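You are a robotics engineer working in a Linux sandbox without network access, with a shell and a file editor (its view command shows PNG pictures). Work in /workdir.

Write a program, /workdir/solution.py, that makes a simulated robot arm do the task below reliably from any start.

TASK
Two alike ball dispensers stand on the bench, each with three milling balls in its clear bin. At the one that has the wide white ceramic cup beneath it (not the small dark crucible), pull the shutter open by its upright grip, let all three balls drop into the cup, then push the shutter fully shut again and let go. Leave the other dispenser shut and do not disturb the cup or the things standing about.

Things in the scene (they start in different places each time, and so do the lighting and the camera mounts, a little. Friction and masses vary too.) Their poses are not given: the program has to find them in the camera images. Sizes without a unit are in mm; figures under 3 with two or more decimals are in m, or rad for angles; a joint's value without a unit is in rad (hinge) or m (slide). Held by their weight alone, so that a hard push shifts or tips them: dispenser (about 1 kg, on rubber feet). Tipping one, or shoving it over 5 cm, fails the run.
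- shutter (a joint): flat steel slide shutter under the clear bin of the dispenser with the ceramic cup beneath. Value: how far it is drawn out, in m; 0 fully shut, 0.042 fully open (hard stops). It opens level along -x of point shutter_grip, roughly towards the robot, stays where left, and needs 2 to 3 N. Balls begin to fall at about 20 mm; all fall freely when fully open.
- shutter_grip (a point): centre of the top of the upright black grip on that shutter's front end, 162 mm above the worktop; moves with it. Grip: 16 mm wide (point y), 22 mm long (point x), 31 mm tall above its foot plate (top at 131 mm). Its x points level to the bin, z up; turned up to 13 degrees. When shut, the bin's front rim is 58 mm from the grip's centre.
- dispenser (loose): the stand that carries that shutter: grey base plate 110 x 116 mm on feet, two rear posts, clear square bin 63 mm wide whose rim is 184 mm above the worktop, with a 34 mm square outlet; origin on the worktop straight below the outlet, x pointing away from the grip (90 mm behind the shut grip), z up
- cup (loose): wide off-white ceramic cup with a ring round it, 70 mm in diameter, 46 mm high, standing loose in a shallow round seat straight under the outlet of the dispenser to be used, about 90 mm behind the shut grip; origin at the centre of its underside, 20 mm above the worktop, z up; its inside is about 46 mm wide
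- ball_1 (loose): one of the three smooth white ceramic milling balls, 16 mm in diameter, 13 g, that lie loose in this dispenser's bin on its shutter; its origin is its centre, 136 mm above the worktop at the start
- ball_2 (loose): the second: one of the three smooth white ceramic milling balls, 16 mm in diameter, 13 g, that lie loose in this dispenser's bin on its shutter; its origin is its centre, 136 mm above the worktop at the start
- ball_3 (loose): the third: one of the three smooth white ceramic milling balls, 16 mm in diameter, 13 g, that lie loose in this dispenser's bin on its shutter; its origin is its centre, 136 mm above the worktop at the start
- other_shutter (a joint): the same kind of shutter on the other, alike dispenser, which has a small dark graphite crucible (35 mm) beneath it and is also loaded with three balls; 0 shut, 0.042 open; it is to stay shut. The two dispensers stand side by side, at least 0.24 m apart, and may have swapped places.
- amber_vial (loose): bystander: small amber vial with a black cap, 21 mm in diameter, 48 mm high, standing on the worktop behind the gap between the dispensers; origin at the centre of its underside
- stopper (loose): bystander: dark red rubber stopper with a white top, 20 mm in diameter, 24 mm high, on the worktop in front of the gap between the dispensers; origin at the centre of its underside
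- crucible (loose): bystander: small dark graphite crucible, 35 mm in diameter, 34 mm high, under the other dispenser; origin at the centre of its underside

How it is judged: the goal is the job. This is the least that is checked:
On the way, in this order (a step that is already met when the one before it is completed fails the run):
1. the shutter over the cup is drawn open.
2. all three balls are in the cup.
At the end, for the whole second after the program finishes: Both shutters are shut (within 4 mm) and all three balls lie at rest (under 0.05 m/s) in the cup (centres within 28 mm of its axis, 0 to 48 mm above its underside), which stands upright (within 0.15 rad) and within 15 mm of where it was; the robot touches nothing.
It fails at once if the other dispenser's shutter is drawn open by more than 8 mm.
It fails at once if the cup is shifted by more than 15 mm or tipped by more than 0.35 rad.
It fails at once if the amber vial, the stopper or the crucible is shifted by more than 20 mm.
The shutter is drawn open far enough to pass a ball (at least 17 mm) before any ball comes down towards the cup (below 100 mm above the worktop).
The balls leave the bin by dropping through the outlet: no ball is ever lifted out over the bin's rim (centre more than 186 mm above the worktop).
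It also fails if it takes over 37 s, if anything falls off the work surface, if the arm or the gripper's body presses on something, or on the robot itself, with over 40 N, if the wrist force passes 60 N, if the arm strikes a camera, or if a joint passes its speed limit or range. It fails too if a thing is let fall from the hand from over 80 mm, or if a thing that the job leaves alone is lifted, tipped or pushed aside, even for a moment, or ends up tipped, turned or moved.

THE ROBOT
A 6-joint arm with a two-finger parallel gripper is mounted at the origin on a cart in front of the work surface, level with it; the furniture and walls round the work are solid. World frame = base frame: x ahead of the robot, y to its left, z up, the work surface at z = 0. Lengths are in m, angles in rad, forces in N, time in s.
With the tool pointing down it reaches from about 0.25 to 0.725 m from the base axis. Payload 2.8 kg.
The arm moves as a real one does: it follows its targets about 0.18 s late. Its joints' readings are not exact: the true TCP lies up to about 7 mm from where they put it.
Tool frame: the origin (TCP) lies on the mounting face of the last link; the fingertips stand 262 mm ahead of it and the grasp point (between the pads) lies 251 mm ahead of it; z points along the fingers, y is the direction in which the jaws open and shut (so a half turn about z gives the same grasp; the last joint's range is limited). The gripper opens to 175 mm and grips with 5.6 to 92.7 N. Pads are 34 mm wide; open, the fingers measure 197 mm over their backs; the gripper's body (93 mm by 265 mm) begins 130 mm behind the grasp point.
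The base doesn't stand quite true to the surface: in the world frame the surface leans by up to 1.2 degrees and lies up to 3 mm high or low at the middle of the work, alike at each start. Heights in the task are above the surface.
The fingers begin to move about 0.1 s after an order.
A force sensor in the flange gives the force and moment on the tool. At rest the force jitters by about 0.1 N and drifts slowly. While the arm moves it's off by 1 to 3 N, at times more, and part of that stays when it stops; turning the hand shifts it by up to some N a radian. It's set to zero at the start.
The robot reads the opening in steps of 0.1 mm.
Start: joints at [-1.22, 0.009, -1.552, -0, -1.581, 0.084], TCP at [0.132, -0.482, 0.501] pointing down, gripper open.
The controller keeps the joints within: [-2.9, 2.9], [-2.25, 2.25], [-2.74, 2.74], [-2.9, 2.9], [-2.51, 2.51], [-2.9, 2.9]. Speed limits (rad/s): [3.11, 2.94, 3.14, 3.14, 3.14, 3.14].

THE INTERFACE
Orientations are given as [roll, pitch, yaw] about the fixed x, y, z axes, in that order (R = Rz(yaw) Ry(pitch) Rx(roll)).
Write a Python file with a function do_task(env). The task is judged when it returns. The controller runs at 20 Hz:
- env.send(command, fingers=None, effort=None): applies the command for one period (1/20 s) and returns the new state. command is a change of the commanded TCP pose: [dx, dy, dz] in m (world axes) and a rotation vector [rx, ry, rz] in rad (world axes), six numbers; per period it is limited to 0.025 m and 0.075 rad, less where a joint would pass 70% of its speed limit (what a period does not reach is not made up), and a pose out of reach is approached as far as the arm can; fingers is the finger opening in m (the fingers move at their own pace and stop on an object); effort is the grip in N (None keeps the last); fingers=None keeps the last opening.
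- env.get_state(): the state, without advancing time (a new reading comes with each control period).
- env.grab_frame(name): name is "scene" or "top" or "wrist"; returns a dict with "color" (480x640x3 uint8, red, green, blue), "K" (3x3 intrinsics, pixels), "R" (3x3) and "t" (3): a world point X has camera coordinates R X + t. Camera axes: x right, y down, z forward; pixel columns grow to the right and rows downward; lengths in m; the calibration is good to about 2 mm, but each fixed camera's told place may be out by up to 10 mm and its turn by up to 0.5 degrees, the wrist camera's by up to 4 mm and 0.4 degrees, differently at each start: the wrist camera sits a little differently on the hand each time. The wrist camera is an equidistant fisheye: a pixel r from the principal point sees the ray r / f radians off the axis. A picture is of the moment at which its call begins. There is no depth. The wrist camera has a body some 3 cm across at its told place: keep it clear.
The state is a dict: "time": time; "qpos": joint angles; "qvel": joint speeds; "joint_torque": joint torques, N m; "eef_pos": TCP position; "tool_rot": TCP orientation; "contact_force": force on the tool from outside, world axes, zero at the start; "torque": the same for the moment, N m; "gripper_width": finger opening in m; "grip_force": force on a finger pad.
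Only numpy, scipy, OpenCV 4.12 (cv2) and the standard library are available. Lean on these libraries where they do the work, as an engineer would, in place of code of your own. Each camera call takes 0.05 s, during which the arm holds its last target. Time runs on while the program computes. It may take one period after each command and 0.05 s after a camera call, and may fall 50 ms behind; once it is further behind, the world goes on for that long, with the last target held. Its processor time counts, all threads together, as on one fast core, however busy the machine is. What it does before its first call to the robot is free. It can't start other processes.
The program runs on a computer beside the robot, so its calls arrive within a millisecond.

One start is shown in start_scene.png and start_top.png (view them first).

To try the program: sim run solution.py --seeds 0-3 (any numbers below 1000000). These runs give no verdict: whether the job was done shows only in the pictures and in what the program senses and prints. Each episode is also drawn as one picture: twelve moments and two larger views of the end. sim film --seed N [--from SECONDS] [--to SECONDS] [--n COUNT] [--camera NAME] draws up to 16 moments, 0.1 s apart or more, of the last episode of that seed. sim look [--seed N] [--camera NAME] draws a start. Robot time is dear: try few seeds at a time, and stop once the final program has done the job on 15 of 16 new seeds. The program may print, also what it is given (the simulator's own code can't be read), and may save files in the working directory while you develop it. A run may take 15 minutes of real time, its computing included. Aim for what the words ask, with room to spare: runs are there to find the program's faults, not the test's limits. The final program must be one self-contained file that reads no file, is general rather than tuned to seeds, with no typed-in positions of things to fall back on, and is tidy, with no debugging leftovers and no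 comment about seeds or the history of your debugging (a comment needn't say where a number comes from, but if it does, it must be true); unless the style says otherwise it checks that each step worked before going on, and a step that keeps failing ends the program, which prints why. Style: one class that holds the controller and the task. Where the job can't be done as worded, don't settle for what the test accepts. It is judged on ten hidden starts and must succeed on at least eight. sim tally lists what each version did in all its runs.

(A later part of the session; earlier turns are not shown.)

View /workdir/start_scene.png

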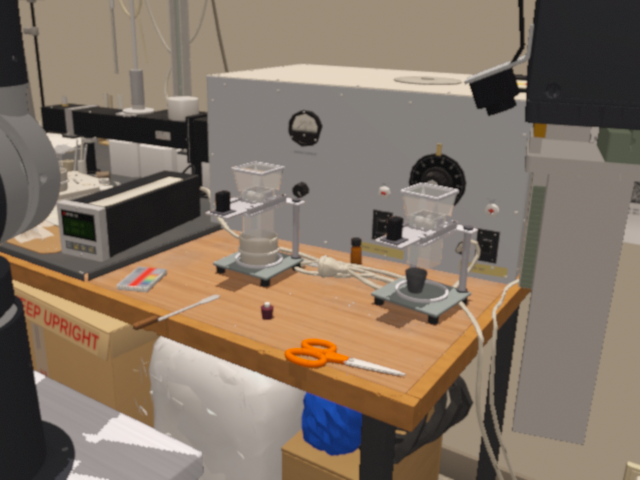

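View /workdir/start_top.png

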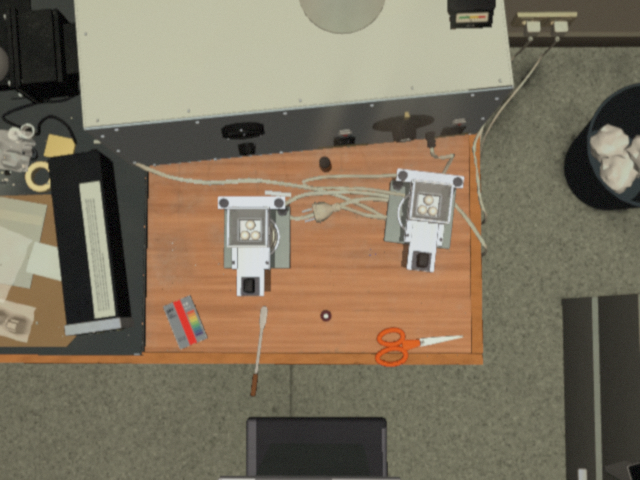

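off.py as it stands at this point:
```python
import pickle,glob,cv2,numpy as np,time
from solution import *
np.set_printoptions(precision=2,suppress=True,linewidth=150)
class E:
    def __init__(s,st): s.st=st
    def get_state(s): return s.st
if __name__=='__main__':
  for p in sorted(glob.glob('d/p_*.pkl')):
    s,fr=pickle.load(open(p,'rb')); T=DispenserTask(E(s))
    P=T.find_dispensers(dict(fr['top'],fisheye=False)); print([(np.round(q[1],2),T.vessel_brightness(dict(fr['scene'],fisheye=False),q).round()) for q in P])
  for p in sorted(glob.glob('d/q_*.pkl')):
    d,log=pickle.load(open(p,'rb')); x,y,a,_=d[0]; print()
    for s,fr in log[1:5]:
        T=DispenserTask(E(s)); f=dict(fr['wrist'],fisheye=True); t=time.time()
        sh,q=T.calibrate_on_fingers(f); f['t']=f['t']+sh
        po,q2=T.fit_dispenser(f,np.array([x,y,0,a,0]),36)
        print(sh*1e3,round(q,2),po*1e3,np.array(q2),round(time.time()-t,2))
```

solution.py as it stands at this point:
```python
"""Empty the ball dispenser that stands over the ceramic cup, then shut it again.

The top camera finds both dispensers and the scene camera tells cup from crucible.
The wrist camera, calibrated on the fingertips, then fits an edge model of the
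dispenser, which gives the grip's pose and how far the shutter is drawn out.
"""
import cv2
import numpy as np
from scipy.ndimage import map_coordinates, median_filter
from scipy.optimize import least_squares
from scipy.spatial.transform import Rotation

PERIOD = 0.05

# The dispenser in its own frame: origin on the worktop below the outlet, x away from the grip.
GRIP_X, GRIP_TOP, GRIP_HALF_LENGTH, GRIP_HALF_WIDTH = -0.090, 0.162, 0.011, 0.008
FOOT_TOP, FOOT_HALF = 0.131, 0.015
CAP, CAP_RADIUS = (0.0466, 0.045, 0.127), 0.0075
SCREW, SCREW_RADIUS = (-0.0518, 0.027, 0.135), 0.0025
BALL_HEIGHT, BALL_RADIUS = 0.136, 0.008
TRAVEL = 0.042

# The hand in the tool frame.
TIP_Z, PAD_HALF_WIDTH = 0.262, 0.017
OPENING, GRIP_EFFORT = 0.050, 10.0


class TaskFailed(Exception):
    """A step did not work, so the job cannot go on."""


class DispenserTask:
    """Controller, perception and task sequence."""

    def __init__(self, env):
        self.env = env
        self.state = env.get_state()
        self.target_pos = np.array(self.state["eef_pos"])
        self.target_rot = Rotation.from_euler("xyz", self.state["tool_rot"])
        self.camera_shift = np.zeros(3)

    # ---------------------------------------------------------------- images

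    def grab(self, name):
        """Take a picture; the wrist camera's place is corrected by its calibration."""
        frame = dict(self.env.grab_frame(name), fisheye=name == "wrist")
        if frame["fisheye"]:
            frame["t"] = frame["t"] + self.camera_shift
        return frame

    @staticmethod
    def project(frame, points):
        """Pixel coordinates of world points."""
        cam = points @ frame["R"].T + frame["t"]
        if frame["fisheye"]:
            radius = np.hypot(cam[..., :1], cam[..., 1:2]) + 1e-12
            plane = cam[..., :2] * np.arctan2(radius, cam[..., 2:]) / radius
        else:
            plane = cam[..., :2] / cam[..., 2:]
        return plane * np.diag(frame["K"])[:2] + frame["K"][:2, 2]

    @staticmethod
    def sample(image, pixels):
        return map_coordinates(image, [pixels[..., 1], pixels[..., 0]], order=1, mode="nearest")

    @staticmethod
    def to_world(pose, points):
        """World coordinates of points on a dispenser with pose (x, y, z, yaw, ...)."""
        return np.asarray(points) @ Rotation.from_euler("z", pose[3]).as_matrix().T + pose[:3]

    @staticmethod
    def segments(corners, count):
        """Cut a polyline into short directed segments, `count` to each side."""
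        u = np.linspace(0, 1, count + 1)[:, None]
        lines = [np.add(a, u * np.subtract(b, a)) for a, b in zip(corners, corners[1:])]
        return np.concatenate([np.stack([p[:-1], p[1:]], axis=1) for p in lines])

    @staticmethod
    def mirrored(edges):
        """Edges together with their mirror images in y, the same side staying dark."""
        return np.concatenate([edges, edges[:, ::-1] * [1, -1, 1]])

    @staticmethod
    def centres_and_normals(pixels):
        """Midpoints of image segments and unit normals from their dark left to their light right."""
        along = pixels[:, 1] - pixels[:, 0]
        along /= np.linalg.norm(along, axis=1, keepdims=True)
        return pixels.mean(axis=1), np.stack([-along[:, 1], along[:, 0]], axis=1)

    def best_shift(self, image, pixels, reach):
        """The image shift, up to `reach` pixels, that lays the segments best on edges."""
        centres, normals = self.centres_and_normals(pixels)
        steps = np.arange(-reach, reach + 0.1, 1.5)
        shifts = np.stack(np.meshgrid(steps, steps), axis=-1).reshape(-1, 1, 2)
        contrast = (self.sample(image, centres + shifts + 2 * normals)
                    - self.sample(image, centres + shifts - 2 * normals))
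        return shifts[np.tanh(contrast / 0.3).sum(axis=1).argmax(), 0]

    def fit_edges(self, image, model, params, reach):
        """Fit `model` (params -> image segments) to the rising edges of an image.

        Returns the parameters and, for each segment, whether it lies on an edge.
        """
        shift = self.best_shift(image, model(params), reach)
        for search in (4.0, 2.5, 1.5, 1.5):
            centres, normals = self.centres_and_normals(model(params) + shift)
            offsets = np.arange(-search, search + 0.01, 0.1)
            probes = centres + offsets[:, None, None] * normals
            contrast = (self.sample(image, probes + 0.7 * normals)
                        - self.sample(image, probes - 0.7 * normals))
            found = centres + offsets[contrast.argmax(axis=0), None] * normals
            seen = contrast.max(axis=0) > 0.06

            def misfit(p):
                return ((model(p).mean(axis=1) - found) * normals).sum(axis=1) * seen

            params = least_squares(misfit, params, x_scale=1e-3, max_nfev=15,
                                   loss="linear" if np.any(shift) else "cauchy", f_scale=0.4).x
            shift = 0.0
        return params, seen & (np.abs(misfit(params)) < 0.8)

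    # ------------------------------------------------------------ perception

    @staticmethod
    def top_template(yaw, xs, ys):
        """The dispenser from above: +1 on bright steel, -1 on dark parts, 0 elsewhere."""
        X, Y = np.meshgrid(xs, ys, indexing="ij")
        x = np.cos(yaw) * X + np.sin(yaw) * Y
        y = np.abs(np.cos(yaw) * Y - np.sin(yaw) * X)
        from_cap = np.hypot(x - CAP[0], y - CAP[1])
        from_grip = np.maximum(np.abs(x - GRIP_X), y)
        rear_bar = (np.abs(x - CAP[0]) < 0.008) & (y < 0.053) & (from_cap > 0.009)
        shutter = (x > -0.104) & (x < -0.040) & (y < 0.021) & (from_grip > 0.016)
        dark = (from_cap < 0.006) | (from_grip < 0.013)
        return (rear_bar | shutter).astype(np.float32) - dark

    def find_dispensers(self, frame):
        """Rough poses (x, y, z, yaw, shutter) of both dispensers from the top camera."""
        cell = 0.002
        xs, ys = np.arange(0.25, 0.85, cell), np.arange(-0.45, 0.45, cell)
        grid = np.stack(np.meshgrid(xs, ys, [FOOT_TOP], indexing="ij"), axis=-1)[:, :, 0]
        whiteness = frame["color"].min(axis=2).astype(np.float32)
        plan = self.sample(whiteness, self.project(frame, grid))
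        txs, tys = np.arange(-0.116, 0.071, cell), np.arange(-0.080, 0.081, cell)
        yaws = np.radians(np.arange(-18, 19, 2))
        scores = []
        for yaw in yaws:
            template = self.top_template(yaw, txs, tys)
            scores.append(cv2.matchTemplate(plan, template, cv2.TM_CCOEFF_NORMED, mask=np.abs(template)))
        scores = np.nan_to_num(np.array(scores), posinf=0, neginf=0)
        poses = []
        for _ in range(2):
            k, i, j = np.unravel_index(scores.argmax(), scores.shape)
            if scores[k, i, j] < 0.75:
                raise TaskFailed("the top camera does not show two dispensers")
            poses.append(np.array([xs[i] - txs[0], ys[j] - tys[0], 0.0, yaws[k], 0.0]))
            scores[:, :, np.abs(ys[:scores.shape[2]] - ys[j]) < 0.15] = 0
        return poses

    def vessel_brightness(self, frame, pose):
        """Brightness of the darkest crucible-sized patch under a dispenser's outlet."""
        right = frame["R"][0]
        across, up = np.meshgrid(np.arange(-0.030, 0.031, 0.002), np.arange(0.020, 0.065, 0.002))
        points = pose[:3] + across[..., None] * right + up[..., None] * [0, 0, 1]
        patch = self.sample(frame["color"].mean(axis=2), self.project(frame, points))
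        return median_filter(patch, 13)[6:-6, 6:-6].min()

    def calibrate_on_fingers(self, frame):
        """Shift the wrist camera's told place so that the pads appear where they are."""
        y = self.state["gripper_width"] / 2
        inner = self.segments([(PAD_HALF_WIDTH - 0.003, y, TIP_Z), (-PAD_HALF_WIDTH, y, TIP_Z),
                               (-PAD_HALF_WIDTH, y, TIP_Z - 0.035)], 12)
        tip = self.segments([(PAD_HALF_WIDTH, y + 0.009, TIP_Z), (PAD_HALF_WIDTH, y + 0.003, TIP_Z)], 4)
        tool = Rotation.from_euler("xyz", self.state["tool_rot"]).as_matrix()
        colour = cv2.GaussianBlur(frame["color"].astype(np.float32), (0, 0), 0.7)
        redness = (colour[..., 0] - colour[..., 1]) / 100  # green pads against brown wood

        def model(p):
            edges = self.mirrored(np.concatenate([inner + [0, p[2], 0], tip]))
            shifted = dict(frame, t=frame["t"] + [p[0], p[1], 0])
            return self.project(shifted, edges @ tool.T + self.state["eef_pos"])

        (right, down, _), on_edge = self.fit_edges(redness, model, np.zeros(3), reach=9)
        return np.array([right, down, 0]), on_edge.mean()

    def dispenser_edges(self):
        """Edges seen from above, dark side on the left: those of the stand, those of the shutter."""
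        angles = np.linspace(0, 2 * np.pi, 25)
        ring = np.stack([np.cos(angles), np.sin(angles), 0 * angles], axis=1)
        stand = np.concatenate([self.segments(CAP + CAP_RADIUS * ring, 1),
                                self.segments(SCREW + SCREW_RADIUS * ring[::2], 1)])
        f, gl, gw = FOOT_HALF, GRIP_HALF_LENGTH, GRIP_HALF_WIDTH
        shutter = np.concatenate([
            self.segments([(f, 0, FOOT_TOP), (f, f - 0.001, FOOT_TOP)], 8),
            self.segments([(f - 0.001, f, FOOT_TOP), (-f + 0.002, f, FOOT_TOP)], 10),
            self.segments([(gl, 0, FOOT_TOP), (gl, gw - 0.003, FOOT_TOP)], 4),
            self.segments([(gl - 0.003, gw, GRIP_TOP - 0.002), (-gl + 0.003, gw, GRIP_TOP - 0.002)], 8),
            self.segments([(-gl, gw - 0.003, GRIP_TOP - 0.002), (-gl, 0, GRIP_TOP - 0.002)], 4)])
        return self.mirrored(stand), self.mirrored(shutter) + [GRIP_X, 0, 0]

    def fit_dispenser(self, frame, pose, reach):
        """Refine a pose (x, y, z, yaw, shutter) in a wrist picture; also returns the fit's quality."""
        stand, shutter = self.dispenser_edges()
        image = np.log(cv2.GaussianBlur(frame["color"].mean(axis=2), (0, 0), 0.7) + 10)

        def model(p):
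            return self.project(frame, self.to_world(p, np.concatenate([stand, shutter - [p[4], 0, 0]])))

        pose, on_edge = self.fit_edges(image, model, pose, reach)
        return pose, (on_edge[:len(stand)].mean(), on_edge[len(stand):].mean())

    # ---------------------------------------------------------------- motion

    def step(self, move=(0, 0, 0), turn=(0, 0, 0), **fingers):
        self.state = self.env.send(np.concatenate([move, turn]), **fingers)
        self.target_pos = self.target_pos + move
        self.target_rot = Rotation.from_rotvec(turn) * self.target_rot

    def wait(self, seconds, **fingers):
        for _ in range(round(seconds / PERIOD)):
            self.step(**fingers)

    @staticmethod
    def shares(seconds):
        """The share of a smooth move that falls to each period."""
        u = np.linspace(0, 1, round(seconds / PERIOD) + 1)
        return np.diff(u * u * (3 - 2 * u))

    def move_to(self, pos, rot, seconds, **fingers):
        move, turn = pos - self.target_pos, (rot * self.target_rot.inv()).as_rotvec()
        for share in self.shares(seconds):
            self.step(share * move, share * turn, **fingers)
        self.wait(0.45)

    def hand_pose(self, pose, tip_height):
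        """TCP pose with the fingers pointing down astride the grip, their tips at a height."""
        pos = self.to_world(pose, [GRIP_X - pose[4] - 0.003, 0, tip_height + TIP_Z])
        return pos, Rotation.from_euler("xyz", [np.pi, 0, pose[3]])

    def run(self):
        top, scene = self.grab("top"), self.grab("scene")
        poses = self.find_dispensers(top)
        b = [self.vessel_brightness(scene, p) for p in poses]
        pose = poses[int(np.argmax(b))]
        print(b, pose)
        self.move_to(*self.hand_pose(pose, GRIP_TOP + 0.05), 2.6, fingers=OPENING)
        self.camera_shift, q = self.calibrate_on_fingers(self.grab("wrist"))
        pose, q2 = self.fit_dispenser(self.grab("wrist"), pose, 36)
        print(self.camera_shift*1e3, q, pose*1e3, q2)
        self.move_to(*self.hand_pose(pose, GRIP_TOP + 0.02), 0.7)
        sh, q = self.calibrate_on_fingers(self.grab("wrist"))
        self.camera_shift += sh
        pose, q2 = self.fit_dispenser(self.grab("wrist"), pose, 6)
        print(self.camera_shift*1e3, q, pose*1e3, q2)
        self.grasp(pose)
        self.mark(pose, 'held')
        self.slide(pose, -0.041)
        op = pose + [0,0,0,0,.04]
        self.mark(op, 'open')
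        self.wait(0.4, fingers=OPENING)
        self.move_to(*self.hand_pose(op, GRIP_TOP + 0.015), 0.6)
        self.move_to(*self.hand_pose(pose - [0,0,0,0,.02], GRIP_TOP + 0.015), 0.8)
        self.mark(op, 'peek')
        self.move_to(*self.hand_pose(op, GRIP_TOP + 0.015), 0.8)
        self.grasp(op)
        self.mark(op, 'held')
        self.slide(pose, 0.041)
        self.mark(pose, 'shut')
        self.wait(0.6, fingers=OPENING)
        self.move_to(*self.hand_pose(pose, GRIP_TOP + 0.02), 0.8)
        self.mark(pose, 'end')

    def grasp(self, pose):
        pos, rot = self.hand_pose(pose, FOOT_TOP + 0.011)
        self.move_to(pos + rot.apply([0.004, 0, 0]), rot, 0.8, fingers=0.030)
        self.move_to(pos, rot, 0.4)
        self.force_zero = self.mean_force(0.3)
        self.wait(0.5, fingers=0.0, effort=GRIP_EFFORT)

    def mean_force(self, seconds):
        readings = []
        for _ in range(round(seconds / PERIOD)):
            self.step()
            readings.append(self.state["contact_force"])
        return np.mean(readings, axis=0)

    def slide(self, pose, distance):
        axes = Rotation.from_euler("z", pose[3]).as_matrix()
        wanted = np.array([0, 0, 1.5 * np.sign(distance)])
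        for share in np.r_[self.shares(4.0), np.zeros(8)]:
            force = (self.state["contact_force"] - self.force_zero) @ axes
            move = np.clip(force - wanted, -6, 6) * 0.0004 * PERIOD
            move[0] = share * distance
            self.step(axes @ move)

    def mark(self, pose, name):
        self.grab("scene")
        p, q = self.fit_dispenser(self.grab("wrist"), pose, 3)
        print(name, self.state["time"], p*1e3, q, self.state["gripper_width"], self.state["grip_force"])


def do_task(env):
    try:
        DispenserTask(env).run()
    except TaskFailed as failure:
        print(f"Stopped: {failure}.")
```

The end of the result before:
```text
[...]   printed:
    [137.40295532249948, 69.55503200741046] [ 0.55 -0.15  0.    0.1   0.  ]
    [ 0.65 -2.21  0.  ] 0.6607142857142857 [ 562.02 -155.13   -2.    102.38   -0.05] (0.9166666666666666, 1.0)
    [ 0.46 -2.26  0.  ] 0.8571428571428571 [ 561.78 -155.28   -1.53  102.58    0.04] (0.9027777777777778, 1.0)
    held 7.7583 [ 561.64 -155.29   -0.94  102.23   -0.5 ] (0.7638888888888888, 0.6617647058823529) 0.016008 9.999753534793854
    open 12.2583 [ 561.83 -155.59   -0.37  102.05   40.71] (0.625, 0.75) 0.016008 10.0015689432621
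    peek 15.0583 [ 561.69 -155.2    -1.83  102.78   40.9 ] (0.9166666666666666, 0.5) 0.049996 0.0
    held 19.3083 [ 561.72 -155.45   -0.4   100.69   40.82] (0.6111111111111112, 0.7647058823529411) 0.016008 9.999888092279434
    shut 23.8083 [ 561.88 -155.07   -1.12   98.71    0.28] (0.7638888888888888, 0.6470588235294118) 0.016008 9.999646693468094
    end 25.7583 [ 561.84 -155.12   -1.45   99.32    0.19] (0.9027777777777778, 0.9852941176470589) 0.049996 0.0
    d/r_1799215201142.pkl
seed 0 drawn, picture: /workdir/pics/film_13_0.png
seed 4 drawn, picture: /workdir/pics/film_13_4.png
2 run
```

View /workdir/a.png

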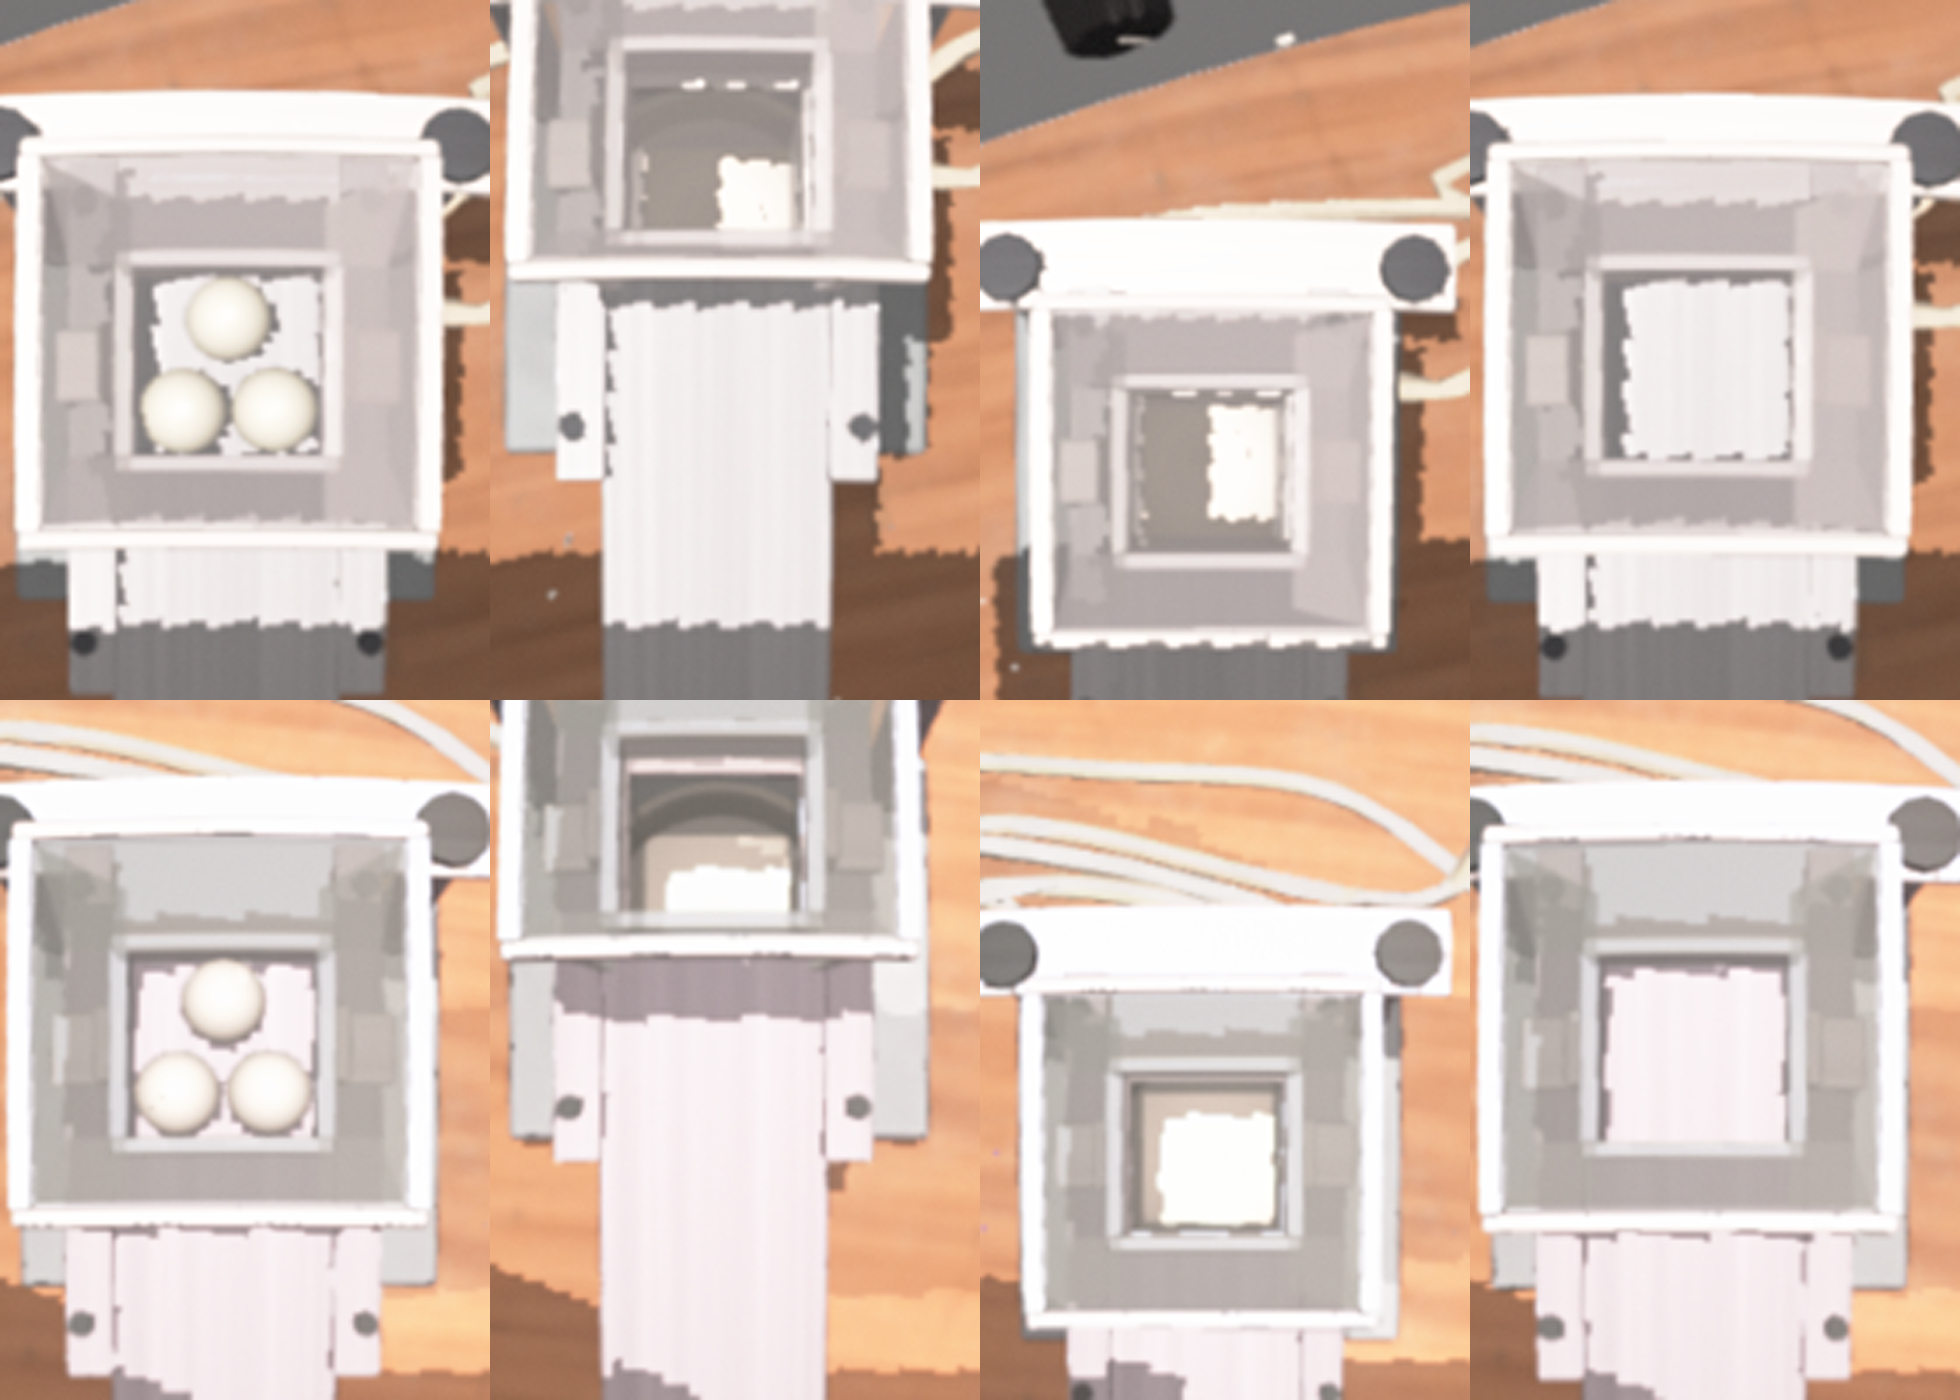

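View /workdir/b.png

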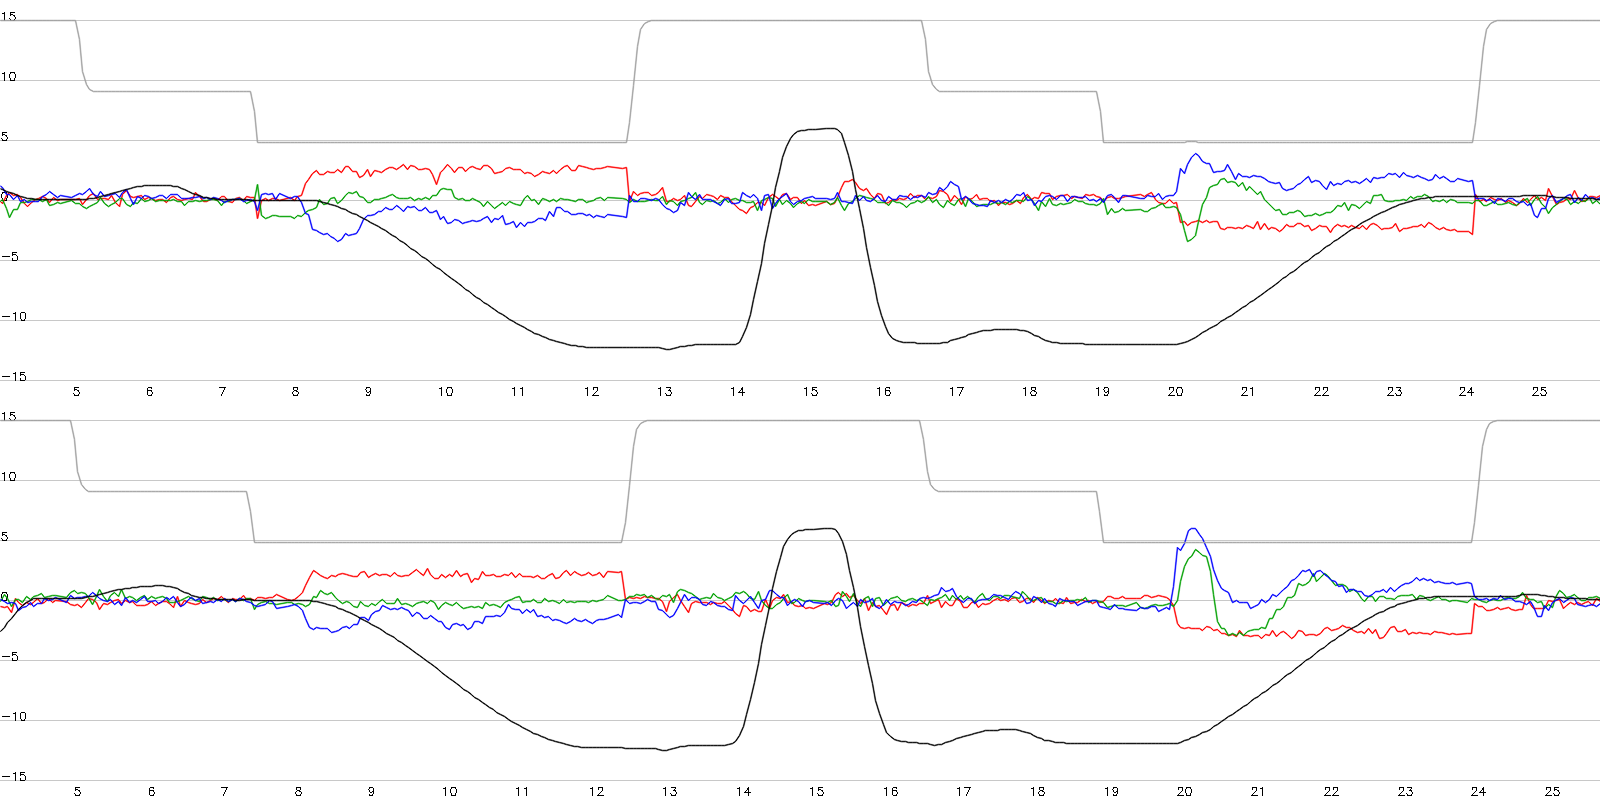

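```bash
cd /workdir; sim film --seed 4 --from 9.9 --to 11.4 --n 16 --camera wrist; sim film --seed 4 --from 9.9 --to 11.4 --n 16 --camera scene; ls -t pics | head
```

View /workdir/pics/film_13_4.png

```text
picture: /workdir/pics/part_0_4.png
picture: /workdir/pics/part_1_4.png
part_1_4.png
part_0_4.png
film_13_4.png
film_13_0.png
film_11_1.png
film_11_0.png
film_9_3.png
film_9_2.png
film_9_0.png
look_1.png
```

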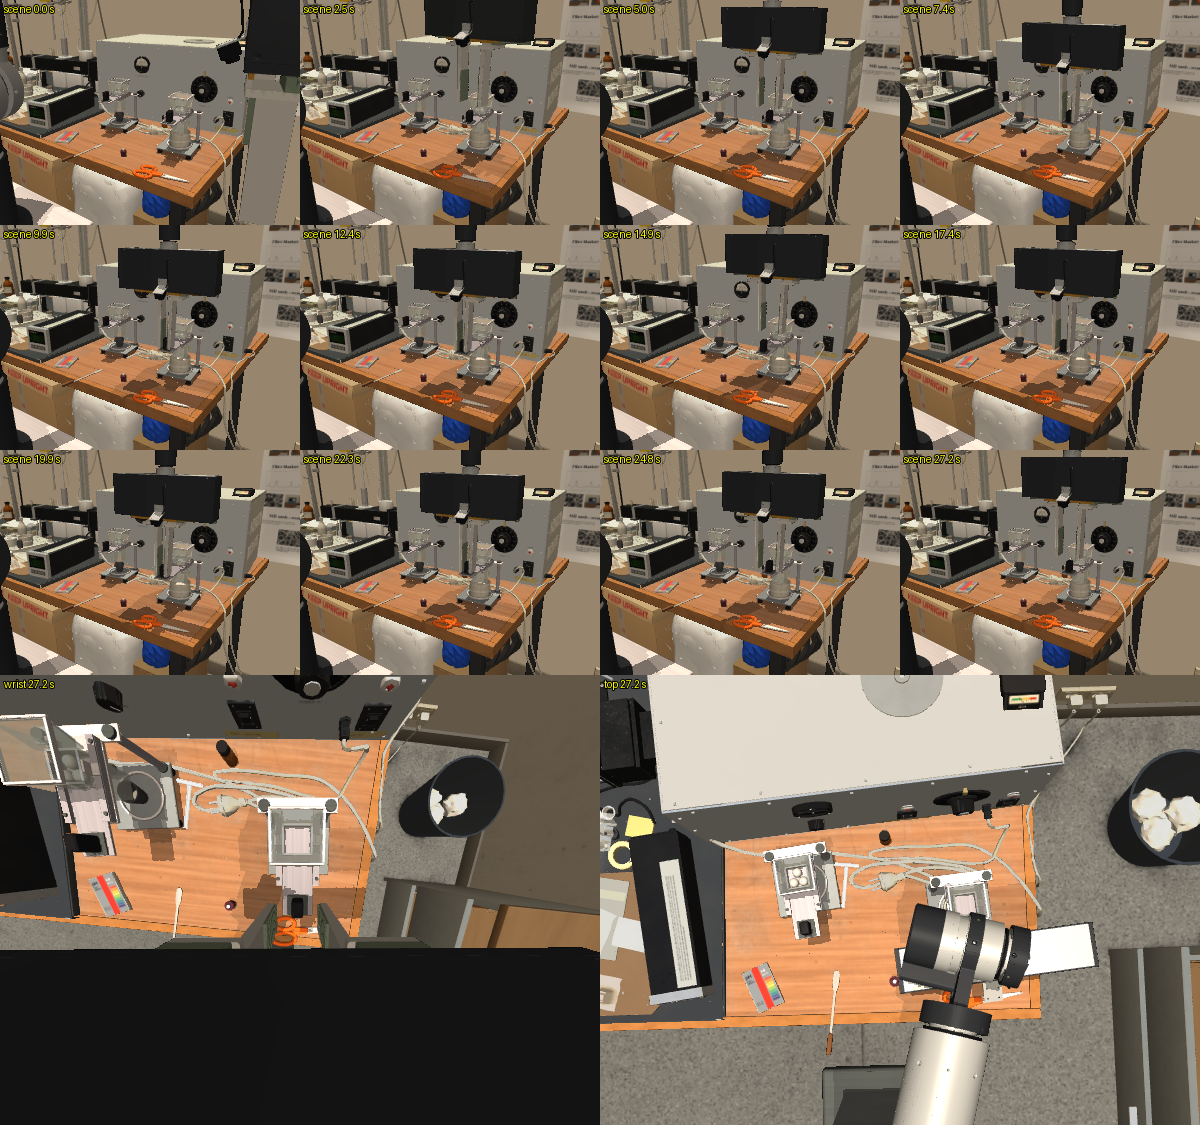

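View /workdir/pics/part_0_4.png

```bash
cd /workdir; python3 -c "
import cv2,numpy as np
a=cv2.imread('pics/part_1_4.png');print(a.shape);h,w=a.shape[0]//4,a.shape[1]//4
T=[cv2.resize(a[i*h+int(.42*h):i*h+int(.72*h),j*w+int(.5*w):j*w+int(.7*w)],(400,450),interpolation=cv2.INTER_CUBIC) for i in range(4) for j in range(4)]
cv2.imwrite('a.png',np.vstack([np.hstack(T[i*4:i*4+4]) for i in range(4)]))"
```

View /workdir/a.png

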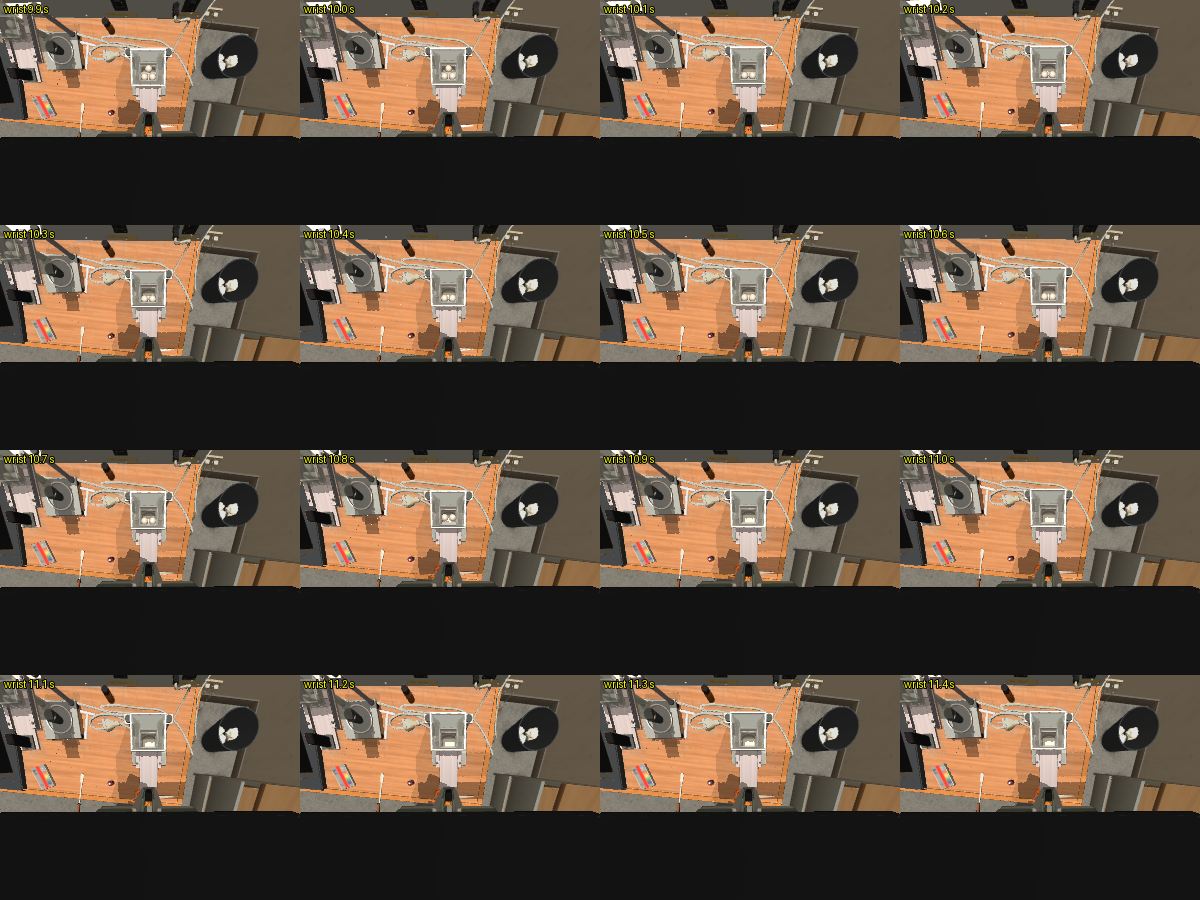

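```text
(900, 1200, 3)
```

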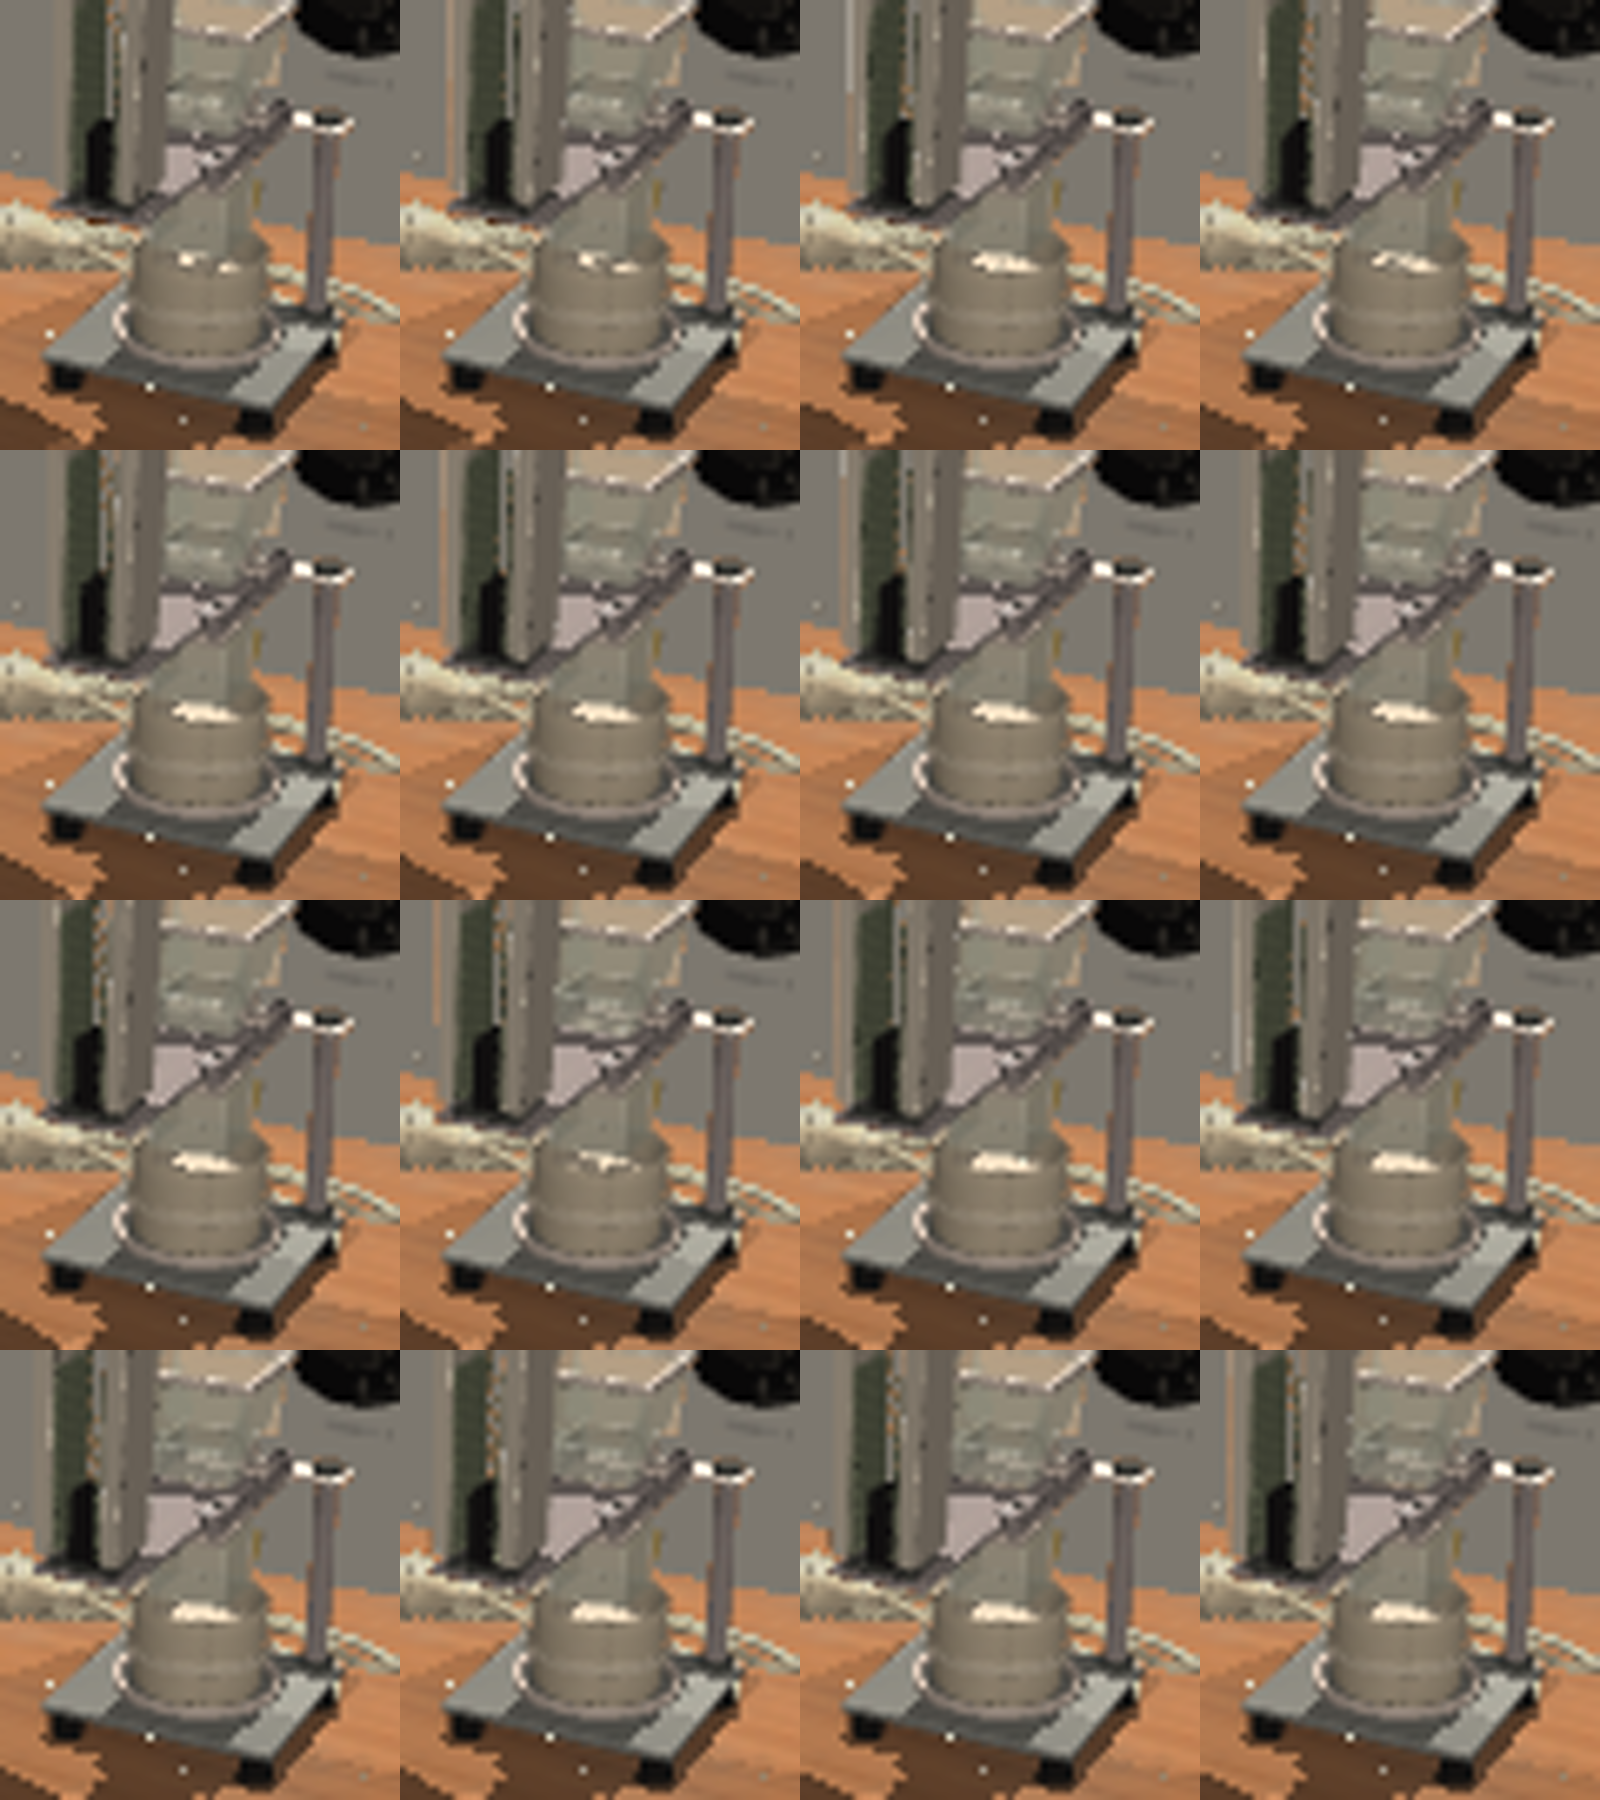

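```bash
cd /workdir; python3 - <<'E'
s=open('solution.py').read()
s=s[:s.index("    # ---------------------------------------------------------------- motion")]
s=s.replace('''OPENING, GRIP_EFFORT = 0.050, 10.0
''','''OPENING, GRIP_EFFORT = 0.050, 10.0

# Fingertip heights above the worktop.
SEARCH_HEIGHT, LOOK_HEIGHT, GRASP_HEIGHT = GRIP_TOP + 0.05, GRIP_TOP + 0.02, FOOT_TOP + 0.011

# Sliding the shutter.
OPEN_GOAL, OPEN_ENOUGH, SHUT_ENOUGH = TRAVEL - 0.001, TRAVEL - 0.004, 0.0012
YIELD_RATE = 0.0003  # m/s for each newton across the slide
STOP_FORCE = 6.0     # N against the motion: the shutter has met something
TIME_LIMIT = 37.0
''')
s+='''    def ball_in_bin(self, frame, pose):
        """Whether anything in the outlet is shaded like a ball: brightening inwards from all sides."""
        cell = 0.0005
        steps = np.arange(-36, 37) * cell
        grid = np.stack(np.meshgrid(steps, steps, [BALL_HEIGHT], indexing="ij"), axis=-1)[:, :, 0]
        grey = cv2.GaussianBlur(frame["color"].mean(axis=2), (0, 0), 0.7)
        plan = self.sample(grey, self.project(frame, self.to_world(pose, grid)))
        slope = np.array(np.gradient(plan))
        slope /= np.hypot(*slope) + 0.7
        offsets = np.mgrid[-16:17, -16:17] * cell
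        radius = np.hypot(*offsets)
        ring = (radius > 0.4 * BALL_RADIUS) & (radius < 0.9 * BALL_RADIUS)
        inwards = -offsets / np.maximum(radius, cell) * ring / ring.sum()
        roundness = sum(correlate(s, k, mode="valid") for s, k in zip(slope, inwards))
        return roundness.max()

'''
s=s.replace("from scipy.spatial","from scipy.signal import correlate\nfrom scipy.spatial")
open('solution.py','w').write(s)
E
cat > v3.py <<'E'
from off import *
for p in sorted(glob.glob('d/r_*.pkl')):
    S,F=pickle.load(open(p,'rb')); T=DispenserTask(E(F[0][1])); P=T.find_dispensers(dict(F[0][2],fisheye=False))
    W=[(s,dict(f,fisheye=True)) for n,s,f in F if n=='wrist']; po=min(P,key=lambda q:abs(q[1]-W[0][0]['eef_pos'][1]))
    po,_=T.fit_dispenser(W[0][1],po,36); po,_=T.fit_dispenser(W[3][1],po,6)
    print(np.array([T.ball_in_bin(f,po) for s,f in W]))
for p in sorted(glob.glob('d/q_*.pkl')):
    d,log=pickle.load(open(p,'rb')); x,y,a,_=d[0]; W=[dict(l[1]['wrist'],fisheye=True) for l in log[1:]]
    po,_=T.fit_dispenser(W[1],np.array([x,y,0,a,0]),36); print(np.array([T.ball_in_bin(f,po) for f in W]))
E
python3 v3.py
```

```text
[0.8  0.8  0.81 0.81 0.81 0.81 0.59 0.59 0.41 0.41 0.42]
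[0.86 0.86 0.86 0.86 0.85 0.86 0.53 0.53 0.31 0.34 0.4 ]
[0.86 0.86 0.86 0.86 0.86 0.52 0.5  0.53 0.31 0.35]
[0.82 0.81 0.83 0.83 0.83 0.6  0.44 0.59 0.34 0.36]
[0.81 0.82 0.83 0.83 0.82]
[0.87 0.86 0.85 0.86 0.86]
[0.77 0.78 0.81 0.83 0.79]
```

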